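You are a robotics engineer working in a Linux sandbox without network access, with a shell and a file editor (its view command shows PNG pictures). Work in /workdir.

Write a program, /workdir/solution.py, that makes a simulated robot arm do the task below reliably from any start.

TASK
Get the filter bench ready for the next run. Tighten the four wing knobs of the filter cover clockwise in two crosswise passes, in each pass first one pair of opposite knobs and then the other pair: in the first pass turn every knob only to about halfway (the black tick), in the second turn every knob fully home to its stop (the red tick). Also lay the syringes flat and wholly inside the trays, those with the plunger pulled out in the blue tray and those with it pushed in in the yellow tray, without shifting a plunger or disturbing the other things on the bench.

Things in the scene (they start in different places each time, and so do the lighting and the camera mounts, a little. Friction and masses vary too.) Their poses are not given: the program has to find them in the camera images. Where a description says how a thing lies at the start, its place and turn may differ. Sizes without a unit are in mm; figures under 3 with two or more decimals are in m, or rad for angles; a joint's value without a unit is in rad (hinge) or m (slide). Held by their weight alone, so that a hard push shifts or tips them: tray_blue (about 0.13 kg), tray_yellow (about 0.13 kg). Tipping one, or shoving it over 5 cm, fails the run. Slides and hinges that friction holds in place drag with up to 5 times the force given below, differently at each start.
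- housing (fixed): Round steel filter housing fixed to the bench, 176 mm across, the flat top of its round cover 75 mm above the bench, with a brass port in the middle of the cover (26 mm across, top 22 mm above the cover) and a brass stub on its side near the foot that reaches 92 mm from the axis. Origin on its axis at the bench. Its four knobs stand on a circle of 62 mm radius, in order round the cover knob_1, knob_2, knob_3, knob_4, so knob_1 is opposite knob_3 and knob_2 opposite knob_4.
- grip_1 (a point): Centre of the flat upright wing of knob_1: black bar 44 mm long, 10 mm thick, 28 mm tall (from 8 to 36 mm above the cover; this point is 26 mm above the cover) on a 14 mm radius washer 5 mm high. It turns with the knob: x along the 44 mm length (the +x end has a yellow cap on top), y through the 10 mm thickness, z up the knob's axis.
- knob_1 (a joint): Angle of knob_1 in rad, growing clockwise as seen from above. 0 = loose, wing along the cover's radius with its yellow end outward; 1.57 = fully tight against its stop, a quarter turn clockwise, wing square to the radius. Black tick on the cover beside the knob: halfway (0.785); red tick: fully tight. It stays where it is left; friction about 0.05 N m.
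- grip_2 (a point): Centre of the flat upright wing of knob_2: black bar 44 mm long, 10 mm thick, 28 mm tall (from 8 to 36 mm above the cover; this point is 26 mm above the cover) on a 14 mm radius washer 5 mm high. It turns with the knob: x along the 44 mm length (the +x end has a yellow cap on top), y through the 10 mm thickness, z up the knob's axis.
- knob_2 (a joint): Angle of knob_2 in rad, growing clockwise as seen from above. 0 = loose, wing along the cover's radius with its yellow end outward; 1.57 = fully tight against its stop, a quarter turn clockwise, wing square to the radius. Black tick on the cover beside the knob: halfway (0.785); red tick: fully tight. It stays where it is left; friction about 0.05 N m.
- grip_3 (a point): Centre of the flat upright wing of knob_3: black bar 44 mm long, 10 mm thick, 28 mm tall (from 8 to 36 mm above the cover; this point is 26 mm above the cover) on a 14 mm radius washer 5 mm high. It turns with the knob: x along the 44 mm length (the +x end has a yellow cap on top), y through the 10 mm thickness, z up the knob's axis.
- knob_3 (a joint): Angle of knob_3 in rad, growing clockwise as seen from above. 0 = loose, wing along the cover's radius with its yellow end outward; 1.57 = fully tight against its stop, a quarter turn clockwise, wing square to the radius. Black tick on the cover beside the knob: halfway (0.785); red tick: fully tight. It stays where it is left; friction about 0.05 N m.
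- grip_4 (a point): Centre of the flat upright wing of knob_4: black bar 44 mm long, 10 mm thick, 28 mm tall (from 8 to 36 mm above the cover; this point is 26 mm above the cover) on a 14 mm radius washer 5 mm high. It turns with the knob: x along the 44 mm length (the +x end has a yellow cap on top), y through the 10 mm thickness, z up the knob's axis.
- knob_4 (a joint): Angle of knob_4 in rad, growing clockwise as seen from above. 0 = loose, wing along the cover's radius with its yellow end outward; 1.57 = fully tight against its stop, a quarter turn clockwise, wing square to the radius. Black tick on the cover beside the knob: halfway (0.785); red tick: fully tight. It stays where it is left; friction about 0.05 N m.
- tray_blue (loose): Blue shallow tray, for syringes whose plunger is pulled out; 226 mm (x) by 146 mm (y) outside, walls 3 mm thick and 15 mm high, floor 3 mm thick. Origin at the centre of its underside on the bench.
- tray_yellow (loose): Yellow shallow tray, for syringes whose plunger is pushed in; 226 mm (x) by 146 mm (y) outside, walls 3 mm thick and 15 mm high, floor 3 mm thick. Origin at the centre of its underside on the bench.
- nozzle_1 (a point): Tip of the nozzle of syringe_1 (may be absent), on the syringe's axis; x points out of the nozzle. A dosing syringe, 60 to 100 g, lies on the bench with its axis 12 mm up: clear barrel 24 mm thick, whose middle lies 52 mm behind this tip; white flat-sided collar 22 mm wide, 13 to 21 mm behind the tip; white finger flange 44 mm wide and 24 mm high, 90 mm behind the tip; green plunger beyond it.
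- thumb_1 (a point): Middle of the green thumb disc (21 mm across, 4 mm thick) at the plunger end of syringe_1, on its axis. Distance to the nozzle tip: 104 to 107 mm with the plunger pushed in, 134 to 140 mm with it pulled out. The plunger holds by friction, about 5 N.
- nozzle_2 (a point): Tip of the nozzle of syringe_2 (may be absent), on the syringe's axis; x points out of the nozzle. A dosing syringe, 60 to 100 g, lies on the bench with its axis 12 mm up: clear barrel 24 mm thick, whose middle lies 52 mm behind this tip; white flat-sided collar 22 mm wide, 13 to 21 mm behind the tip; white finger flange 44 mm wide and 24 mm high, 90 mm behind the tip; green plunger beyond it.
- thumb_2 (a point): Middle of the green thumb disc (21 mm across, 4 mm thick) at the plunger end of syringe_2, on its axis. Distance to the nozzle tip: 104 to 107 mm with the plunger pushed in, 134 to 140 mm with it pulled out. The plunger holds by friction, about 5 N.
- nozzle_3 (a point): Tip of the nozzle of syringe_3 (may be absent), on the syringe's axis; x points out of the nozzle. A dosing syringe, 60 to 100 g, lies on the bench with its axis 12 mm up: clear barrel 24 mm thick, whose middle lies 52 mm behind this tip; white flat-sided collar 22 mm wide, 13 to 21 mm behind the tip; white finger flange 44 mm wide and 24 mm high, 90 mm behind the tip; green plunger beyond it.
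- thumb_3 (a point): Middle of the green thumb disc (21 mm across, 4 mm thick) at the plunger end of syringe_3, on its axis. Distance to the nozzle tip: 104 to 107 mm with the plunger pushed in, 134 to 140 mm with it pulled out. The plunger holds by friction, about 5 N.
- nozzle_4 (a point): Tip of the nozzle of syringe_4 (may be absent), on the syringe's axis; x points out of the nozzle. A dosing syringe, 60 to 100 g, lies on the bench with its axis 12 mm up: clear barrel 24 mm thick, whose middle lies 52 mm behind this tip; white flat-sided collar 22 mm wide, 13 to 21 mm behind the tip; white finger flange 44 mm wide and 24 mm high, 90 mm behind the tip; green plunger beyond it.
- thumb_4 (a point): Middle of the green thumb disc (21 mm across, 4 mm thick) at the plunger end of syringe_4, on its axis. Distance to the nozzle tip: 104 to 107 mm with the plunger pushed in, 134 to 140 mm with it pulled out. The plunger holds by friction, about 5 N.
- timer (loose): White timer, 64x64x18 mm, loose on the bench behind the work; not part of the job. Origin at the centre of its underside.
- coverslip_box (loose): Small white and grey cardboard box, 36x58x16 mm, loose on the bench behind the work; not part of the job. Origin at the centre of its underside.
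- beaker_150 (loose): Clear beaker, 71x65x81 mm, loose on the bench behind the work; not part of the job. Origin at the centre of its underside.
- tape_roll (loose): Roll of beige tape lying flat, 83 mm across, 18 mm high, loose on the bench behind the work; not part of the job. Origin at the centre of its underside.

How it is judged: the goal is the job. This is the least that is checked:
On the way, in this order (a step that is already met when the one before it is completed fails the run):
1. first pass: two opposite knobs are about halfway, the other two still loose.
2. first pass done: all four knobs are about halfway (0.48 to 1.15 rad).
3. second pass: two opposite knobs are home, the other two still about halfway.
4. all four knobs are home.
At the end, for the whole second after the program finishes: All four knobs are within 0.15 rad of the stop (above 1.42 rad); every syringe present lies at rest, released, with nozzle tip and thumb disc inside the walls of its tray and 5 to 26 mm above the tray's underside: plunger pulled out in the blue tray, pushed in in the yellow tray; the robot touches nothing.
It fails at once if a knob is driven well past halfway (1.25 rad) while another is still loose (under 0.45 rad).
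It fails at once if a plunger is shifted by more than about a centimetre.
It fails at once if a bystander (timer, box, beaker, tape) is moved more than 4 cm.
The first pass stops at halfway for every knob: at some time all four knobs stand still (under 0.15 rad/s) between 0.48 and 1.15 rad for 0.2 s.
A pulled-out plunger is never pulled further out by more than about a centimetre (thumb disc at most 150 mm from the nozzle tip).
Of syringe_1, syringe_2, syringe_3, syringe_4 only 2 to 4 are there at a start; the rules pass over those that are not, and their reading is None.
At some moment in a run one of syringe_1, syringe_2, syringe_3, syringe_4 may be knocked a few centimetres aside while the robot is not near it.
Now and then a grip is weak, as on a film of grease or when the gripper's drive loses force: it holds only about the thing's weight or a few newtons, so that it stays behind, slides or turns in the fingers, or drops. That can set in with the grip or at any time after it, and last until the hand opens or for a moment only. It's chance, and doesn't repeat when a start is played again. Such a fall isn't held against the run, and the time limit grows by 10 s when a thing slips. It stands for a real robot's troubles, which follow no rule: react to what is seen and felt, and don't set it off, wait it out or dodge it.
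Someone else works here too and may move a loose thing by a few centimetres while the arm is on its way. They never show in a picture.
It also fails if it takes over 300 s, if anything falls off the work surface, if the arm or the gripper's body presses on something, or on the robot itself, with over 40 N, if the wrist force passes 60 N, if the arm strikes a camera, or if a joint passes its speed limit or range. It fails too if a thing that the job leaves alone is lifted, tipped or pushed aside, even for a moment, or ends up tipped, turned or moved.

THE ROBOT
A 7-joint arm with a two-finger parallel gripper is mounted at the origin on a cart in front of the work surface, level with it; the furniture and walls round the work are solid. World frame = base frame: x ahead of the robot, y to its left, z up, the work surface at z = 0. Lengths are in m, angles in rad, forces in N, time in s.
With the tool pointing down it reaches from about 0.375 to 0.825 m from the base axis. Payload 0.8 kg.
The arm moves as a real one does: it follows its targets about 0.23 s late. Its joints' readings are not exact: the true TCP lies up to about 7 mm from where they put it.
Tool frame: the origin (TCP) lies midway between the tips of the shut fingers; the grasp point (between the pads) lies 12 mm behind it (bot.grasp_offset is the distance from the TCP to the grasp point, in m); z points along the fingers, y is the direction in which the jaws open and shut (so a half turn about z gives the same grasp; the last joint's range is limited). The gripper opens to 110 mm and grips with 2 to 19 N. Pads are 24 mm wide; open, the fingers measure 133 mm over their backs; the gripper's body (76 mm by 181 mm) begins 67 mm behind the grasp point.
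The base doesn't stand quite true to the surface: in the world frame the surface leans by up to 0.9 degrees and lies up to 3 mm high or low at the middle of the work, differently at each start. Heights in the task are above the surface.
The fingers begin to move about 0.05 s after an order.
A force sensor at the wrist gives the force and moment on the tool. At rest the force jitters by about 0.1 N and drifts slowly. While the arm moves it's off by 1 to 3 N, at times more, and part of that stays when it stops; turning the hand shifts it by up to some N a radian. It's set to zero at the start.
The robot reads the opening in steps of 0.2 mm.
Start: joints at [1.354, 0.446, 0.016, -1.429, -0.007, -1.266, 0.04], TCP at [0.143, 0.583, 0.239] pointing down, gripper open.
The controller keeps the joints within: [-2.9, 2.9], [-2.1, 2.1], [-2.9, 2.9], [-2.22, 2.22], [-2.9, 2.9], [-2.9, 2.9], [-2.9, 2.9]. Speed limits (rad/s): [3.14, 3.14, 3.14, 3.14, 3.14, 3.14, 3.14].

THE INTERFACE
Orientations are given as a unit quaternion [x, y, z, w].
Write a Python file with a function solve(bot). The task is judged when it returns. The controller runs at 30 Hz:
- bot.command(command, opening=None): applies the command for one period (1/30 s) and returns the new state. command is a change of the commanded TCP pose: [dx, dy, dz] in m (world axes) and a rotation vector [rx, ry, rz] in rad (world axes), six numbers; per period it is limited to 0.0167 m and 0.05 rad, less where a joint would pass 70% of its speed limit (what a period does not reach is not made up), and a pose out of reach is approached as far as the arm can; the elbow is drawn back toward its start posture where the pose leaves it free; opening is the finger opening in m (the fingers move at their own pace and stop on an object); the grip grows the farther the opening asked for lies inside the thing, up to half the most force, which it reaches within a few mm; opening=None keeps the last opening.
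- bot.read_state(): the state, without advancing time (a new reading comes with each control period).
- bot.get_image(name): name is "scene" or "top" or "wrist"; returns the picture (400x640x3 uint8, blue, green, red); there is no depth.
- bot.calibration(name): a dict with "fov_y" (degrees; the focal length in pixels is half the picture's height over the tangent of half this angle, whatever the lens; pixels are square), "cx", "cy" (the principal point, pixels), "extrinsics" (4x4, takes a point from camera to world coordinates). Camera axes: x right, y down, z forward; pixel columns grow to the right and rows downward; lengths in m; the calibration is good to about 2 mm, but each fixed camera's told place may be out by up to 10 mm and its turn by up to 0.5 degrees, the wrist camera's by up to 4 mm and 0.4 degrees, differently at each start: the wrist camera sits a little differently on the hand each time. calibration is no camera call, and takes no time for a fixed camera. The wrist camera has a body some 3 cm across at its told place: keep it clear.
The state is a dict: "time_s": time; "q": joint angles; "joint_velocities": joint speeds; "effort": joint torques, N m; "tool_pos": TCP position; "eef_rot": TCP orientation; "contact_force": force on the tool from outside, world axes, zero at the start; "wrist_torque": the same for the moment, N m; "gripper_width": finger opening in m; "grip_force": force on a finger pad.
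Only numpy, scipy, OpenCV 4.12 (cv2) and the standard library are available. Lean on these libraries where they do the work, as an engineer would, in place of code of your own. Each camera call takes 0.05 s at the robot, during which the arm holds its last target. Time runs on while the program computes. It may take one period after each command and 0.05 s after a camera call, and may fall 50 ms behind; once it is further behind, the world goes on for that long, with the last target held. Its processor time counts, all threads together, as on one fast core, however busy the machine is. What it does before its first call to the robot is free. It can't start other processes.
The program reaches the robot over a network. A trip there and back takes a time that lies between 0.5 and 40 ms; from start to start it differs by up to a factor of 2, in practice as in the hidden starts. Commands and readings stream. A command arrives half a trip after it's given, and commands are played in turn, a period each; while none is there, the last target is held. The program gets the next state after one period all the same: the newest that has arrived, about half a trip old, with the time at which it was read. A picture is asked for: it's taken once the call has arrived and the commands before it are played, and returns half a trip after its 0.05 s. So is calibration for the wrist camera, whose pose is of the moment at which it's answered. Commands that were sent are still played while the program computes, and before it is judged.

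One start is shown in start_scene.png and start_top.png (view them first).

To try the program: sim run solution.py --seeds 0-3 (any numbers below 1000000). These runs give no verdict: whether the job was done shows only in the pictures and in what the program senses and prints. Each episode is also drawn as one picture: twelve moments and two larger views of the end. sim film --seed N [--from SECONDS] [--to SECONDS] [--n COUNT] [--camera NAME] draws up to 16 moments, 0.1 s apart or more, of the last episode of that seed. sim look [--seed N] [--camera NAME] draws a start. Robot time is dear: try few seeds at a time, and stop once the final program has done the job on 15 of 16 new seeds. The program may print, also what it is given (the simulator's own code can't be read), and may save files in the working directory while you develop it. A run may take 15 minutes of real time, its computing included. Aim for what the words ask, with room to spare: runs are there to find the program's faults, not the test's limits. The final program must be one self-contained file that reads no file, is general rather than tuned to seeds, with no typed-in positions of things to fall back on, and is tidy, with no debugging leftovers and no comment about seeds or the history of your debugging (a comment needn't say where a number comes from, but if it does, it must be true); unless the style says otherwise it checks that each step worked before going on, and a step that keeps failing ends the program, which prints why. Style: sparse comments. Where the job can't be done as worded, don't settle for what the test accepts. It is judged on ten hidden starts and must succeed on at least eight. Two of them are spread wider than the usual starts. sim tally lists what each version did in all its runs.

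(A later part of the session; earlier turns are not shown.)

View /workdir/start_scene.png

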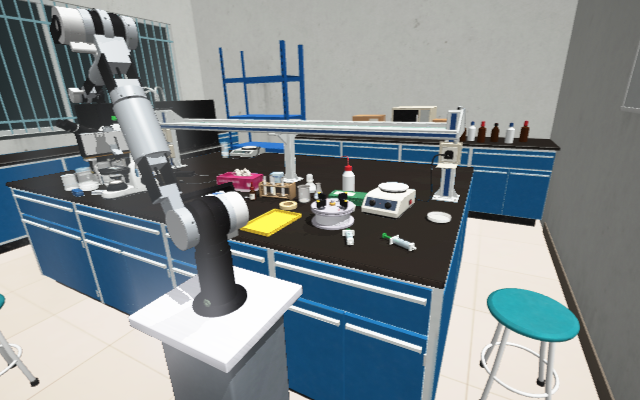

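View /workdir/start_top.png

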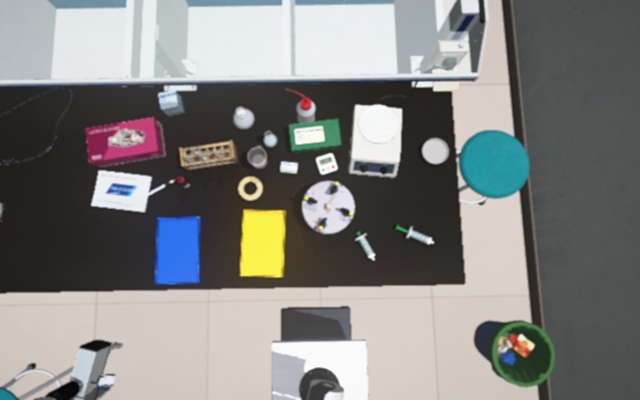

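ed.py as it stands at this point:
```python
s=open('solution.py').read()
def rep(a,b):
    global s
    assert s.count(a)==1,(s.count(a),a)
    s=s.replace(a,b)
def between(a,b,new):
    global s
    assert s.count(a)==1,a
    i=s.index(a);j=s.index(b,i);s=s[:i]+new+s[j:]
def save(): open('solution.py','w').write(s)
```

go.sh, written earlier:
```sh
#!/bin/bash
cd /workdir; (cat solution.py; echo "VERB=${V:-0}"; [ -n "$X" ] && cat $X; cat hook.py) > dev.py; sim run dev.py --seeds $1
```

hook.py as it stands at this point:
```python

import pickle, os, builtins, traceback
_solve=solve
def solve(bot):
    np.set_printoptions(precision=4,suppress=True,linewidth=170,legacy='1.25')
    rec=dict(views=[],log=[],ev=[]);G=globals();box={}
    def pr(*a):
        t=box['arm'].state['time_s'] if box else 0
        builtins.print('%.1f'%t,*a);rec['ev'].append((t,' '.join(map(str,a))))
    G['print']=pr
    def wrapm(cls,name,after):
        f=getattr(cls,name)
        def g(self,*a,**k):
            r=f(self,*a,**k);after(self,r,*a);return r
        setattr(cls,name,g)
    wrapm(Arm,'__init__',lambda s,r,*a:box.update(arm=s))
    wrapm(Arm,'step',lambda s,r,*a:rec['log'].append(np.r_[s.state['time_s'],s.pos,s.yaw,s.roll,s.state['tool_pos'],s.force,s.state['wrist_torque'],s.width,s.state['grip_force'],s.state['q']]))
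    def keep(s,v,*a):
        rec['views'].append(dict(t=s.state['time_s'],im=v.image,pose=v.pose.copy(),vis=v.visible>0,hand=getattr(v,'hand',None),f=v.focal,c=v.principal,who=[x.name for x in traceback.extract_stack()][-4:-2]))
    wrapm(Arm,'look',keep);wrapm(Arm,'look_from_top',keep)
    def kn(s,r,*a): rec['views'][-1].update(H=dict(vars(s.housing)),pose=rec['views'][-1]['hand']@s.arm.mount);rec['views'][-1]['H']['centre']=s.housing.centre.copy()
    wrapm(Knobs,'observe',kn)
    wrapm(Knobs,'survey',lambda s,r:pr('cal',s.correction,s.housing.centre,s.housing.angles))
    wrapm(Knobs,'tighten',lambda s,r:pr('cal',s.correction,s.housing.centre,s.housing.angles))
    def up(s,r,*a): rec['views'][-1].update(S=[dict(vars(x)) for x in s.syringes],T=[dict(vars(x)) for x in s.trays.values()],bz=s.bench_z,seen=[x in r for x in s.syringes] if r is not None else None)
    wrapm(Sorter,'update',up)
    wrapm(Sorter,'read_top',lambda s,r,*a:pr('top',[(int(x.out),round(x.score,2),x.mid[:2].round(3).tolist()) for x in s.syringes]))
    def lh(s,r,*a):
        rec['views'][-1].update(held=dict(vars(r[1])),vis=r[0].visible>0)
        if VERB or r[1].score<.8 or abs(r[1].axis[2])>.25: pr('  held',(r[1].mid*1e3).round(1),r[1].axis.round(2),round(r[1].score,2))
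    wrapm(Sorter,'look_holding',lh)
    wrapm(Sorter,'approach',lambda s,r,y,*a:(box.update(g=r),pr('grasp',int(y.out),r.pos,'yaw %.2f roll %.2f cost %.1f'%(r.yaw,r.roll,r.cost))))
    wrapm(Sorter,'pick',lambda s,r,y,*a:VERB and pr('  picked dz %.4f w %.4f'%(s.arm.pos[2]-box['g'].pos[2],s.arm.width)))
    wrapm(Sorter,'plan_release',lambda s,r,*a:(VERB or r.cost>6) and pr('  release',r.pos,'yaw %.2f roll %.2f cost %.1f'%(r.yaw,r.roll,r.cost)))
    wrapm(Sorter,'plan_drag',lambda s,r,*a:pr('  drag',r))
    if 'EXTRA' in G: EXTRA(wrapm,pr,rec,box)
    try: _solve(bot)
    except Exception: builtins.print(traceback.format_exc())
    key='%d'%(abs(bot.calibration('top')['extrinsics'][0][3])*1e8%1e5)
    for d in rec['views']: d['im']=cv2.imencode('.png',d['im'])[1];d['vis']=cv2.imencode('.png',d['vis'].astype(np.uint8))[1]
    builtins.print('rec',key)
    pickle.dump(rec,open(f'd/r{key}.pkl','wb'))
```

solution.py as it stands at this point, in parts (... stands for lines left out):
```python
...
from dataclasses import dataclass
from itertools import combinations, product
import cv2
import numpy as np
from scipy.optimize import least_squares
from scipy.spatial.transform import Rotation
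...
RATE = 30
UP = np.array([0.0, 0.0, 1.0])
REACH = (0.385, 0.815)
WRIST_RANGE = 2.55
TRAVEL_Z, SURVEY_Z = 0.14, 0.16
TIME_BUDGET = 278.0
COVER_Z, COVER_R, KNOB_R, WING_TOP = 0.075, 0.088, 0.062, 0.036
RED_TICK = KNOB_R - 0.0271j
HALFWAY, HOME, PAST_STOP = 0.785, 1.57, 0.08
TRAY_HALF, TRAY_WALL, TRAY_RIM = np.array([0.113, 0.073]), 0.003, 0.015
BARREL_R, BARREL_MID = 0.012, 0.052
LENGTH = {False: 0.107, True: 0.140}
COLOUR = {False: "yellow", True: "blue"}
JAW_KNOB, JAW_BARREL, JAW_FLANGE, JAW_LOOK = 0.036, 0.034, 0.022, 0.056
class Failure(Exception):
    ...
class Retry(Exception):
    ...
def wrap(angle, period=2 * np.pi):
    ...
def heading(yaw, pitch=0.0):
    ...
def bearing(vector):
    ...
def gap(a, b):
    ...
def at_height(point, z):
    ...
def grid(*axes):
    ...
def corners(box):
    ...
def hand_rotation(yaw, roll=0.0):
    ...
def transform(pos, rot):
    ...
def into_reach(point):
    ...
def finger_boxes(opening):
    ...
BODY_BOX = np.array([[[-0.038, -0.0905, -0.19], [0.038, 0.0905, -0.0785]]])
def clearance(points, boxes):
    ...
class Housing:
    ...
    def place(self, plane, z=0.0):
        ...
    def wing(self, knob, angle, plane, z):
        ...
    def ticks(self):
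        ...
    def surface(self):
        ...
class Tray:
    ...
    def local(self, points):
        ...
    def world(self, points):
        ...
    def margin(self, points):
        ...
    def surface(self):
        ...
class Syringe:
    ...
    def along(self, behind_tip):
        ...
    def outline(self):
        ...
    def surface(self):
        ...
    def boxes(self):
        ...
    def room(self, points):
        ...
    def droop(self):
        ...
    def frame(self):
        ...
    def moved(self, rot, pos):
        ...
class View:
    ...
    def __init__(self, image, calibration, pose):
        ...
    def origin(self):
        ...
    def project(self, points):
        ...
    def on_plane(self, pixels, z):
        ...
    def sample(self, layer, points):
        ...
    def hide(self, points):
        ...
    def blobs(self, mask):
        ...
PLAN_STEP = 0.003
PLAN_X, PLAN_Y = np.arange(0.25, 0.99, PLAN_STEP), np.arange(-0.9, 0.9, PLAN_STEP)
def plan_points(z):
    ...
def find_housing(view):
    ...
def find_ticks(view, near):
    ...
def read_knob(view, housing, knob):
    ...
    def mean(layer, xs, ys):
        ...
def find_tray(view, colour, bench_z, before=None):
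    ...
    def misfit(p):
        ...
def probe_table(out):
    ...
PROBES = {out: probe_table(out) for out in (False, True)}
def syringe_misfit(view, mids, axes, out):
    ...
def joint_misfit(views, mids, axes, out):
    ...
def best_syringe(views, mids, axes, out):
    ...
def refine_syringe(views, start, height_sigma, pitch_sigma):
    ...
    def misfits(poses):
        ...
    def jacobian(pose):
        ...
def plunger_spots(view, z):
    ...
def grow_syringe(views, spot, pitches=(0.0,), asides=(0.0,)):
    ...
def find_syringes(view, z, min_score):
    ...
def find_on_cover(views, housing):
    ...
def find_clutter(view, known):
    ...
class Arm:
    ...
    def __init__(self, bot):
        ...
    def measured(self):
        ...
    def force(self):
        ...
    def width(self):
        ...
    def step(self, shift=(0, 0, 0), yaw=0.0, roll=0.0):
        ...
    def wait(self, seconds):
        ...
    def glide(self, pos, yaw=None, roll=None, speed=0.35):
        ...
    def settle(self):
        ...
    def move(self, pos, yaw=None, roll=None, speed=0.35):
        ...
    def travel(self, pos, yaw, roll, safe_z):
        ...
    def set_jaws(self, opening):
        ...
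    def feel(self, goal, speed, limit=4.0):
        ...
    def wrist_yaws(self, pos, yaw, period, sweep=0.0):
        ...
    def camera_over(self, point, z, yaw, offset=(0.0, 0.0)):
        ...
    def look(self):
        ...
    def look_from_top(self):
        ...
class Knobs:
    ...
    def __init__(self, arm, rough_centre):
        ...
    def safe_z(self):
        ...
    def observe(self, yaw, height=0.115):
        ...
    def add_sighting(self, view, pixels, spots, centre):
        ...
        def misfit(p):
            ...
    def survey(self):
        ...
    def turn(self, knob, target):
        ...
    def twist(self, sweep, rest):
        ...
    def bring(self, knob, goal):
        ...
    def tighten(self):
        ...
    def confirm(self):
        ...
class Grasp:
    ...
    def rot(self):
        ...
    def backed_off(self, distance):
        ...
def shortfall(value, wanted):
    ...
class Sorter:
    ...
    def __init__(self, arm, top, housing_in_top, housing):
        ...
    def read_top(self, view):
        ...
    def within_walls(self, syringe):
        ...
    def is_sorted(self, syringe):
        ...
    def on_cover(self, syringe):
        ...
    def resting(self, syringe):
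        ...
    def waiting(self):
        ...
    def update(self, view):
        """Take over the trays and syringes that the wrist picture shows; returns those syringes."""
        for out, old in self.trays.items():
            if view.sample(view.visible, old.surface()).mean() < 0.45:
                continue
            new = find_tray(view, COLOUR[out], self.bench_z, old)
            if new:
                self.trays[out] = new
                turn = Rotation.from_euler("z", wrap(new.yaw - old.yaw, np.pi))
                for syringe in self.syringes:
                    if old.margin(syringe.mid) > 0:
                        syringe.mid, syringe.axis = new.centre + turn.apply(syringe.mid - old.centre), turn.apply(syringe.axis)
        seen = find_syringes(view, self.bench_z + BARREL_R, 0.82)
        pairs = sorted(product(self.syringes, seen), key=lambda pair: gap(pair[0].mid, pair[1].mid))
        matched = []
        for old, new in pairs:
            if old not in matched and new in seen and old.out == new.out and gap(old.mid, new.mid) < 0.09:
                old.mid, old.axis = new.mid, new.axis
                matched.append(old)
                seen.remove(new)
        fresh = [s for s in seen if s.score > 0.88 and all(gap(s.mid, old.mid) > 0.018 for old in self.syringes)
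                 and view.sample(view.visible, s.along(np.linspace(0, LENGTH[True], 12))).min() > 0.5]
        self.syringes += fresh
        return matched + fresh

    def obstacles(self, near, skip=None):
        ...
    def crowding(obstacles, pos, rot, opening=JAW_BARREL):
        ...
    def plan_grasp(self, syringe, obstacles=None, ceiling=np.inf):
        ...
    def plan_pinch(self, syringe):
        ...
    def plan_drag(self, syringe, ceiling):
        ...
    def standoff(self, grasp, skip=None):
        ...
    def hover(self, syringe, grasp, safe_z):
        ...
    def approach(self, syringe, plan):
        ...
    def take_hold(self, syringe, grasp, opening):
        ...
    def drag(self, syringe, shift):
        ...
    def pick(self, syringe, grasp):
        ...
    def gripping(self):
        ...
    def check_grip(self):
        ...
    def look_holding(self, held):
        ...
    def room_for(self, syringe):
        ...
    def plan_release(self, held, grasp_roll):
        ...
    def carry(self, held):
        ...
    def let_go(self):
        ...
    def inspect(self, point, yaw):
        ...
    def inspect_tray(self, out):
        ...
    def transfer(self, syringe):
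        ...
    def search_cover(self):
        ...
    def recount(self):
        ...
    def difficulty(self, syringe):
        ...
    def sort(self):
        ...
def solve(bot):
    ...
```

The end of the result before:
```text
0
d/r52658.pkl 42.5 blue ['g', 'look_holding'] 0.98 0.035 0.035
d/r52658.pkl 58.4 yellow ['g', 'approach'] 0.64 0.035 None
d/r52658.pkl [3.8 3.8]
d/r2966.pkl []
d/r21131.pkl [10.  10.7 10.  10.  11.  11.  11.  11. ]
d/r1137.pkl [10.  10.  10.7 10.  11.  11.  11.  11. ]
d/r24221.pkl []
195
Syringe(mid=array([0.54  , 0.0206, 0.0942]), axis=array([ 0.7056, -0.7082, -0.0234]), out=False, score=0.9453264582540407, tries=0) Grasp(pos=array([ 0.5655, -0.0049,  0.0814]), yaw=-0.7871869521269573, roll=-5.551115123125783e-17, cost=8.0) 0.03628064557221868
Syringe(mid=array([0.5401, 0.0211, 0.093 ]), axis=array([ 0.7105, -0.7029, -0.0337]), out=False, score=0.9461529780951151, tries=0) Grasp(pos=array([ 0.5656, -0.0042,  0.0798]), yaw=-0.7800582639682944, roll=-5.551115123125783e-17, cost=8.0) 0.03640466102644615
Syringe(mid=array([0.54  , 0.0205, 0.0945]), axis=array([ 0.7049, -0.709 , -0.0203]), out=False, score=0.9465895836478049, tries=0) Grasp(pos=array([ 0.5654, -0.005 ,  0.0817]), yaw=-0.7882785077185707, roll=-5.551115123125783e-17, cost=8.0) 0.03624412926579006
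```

```bash
cd /workdir; python3 - <<'E'
from ed import *
rep('''        for out, old in self.trays.items():
            if view.sample(view.visible, old.surface()).mean() < 0.45:
''','''        if gap(view.origin, self.housing.centre) < 0.4:
            view.hide(self.housing.surface())
        for out, old in self.trays.items():
            if gap(view.origin, old.centre) > 0.3 or view.sample(view.visible, old.surface()).mean() < 0.45:
''')
save()
E
sed -i "s/seen=\[x in r/vis=a[0].visible>0 if a else None,seen=[x in r/" hook.py
X=x_drop.py ./go.sh 36 | grep -v "knob [0-9]"; X=x_drag.py ./go.sh 13; sed -i 's/(1,3,5)/(2,4)/' x_wall.py;  X=x_wall.py ./go.sh 26
```

```text
seed 36: ran (177.92 s, 3.02 s of it while the program computed)
  peaks (forces smoothed over 0.04 s; joint_speed as a share of its limit): {'wrist_N': 10.72, 'joint_speed': 0.57}; upsets: ['syringe_3 knocked at 61.2 s']
  printed:
    10.4 cal [-0.0017  0.0002  0.0001  0.0014 -0.0018 -0.0009] [ 0.5236 -0.0002  0.0789] [0.2008 0.0504 0.2111 0.0558]
    75.7 cal [-0.0017 -0.0002 -0.      0.0005 -0.0019  0.0004] [ 0.5238 -0.0003  0.0791] [1.6285 1.6354 1.6137 1.596 ]
    75.7 top [(0, 1.0, [0.566, -0.329]), (0, 1.0, [0.394, -0.249]), (1, 1.0, [0.535, -0.174])]
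    80.5 grasp 0 [ 0.5673 -0.3562  0.0041] yaw -2.18 roll -0.00 cost 0.0
    87.1 INJECT
    87.3 the syringe slipped out of the fingers
    94.9 grasp 0 [ 0.3964 -0.2494  0.0041] yaw 0.84 roll -0.00 cost 0.0
    113.6 grasp 1 [ 0.5357 -0.1715  0.0058] yaw -0.67 roll 0.08 cost 0.1
    132.9 top [(0, 0.99, [0.508, 0.292]), (1, 0.91, [0.49, 0.453])]
    148.7 grasp 0 [0.5713 0.0089 0.0805] yaw -0.46 roll -0.00 cost 3.7
    166.6 top [(0, 0.99, [0.49, 0.256]), (0, 0.99, [0.508, 0.292]), (1, 0.91, [0.49, 0.453])]
    175.0 done: four knobs home, 3 syringes in their trays
    rec 1137
seed 36 drawn, picture: /workdir/pics/film_14_36.png
1 run
seed 13: ran (99.71 s, 1.44 s of it while the program computed)
  peaks (forces smoothed over 0.04 s; joint_speed as a share of its limit): {'wrist_N': 11.66, 'joint_speed': 0.48}; upsets: ['tray_blue was moved 32 mm at 80.9 s', 'syringe_3 knocked at 89.2 s']
  printed:
    10.9 cal [-0.0024 -0.0005 -0.0001  0.0016 -0.0036 -0.0009] [ 0.5679 -0.0916  0.0801] [0.0283 0.05   0.1223 0.1866]
    10.9 top [(0, 0.99, [0.454, -0.193]), (0, 0.99, [0.565, -0.409])]
    14.0 INJECT push 0.15214548983753837
    17.6 grasp 0 [ 0.4078 -0.2023  0.0051] yaw 1.11 roll 0.00 cost 0.0
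    31.5 grasp 0 [ 0.5669 -0.4079  0.0051] yaw -1.11 roll -0.00 cost 0.0
    54.5 grasp 0 [ 0.4771 -0.1648  0.0146] yaw -0.50 roll 0.45 cost 7.8
    54.5   drag [-0.024  -0.0439  0.    ]
    59.6 grasp 0 [ 0.4366 -0.1762  0.0051] yaw 1.10 roll 0.00 cost 0.3
    72.0 grasp 0 [ 0.4588 -0.2086  0.0084] yaw -0.52 roll 0.15 cost 0.5
    91.9 top [(0, 0.97, [0.528, 0.267]), (0, 0.93, [0.504, 0.182])]
    97.9 done: four knobs home, 2 syringes in their trays
    rec 52658
seed 13 drawn, picture: /workdir/pics/film_15_13.png
1 run
seed 26: ran (136.6 s, 2.27 s of it while the program computed)
  peaks (forces smoothed over 0.04 s; joint_speed as a share of its limit): {'wrist_N': 9.91, 'joint_speed': 0.43}; upsets: ['syringe_1 knocked at 74.6 s']
  printed:
    10.3 cal [-0.0001 -0.0027 -0.0007  0.0068  0.0003 -0.002 ] [0.5043 0.0106 0.0764] [0.1053 0.1639 0.0922 0.0816]
    10.3 top [(0, 0.99, [0.533, -0.288]), (0, 0.99, [0.627, -0.117]), (1, 0.99, [0.585, -0.18]), (1, 0.99, [0.476, -0.202])]
    14.2 grasp 0 [ 0.5345 -0.287   0.0014] yaw -1.15 roll -0.00 cost 0.0
    19.2 the syringe slipped out of the fingers
    25.1 grasp 0 [ 0.6242 -0.1157  0.0014] yaw -0.59 roll -0.00 cost 0.0
    46.6 grasp 1 [ 0.5851 -0.1797  0.0014] yaw -0.49 roll -0.00 cost 0.0
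    51.9 INJECT
    52.1 the syringe slipped out of the fingers
    58.1 grasp 1 [ 0.4749 -0.2071  0.0014] yaw 0.80 roll -0.00 cost 0.0
    78.2 grasp 0 [ 0.5328 -0.2864  0.0014] yaw -1.19 roll -0.00 cost 0.0
    83.7 INJECT
    83.8 the syringe slipped out of the fingers
    89.0 grasp 1 [ 0.5815 -0.1808  0.0014] yaw -0.61 roll -0.00 cost 0.0
    108.1 grasp 0 [ 0.528  -0.2929  0.0014] yaw -1.25 roll -0.00 cost 0.0
    128.6 top [(0, 0.99, [0.471, 0.43]), (0, 0.98, [0.467, 0.491]), (1, 0.87, [0.445, 0.197])]
    134.6 done: four knobs home, 4 syringes in their trays
    rec 96833
seed 26 drawn, picture: /workdir/pics/film_16_26.png
1 run
```

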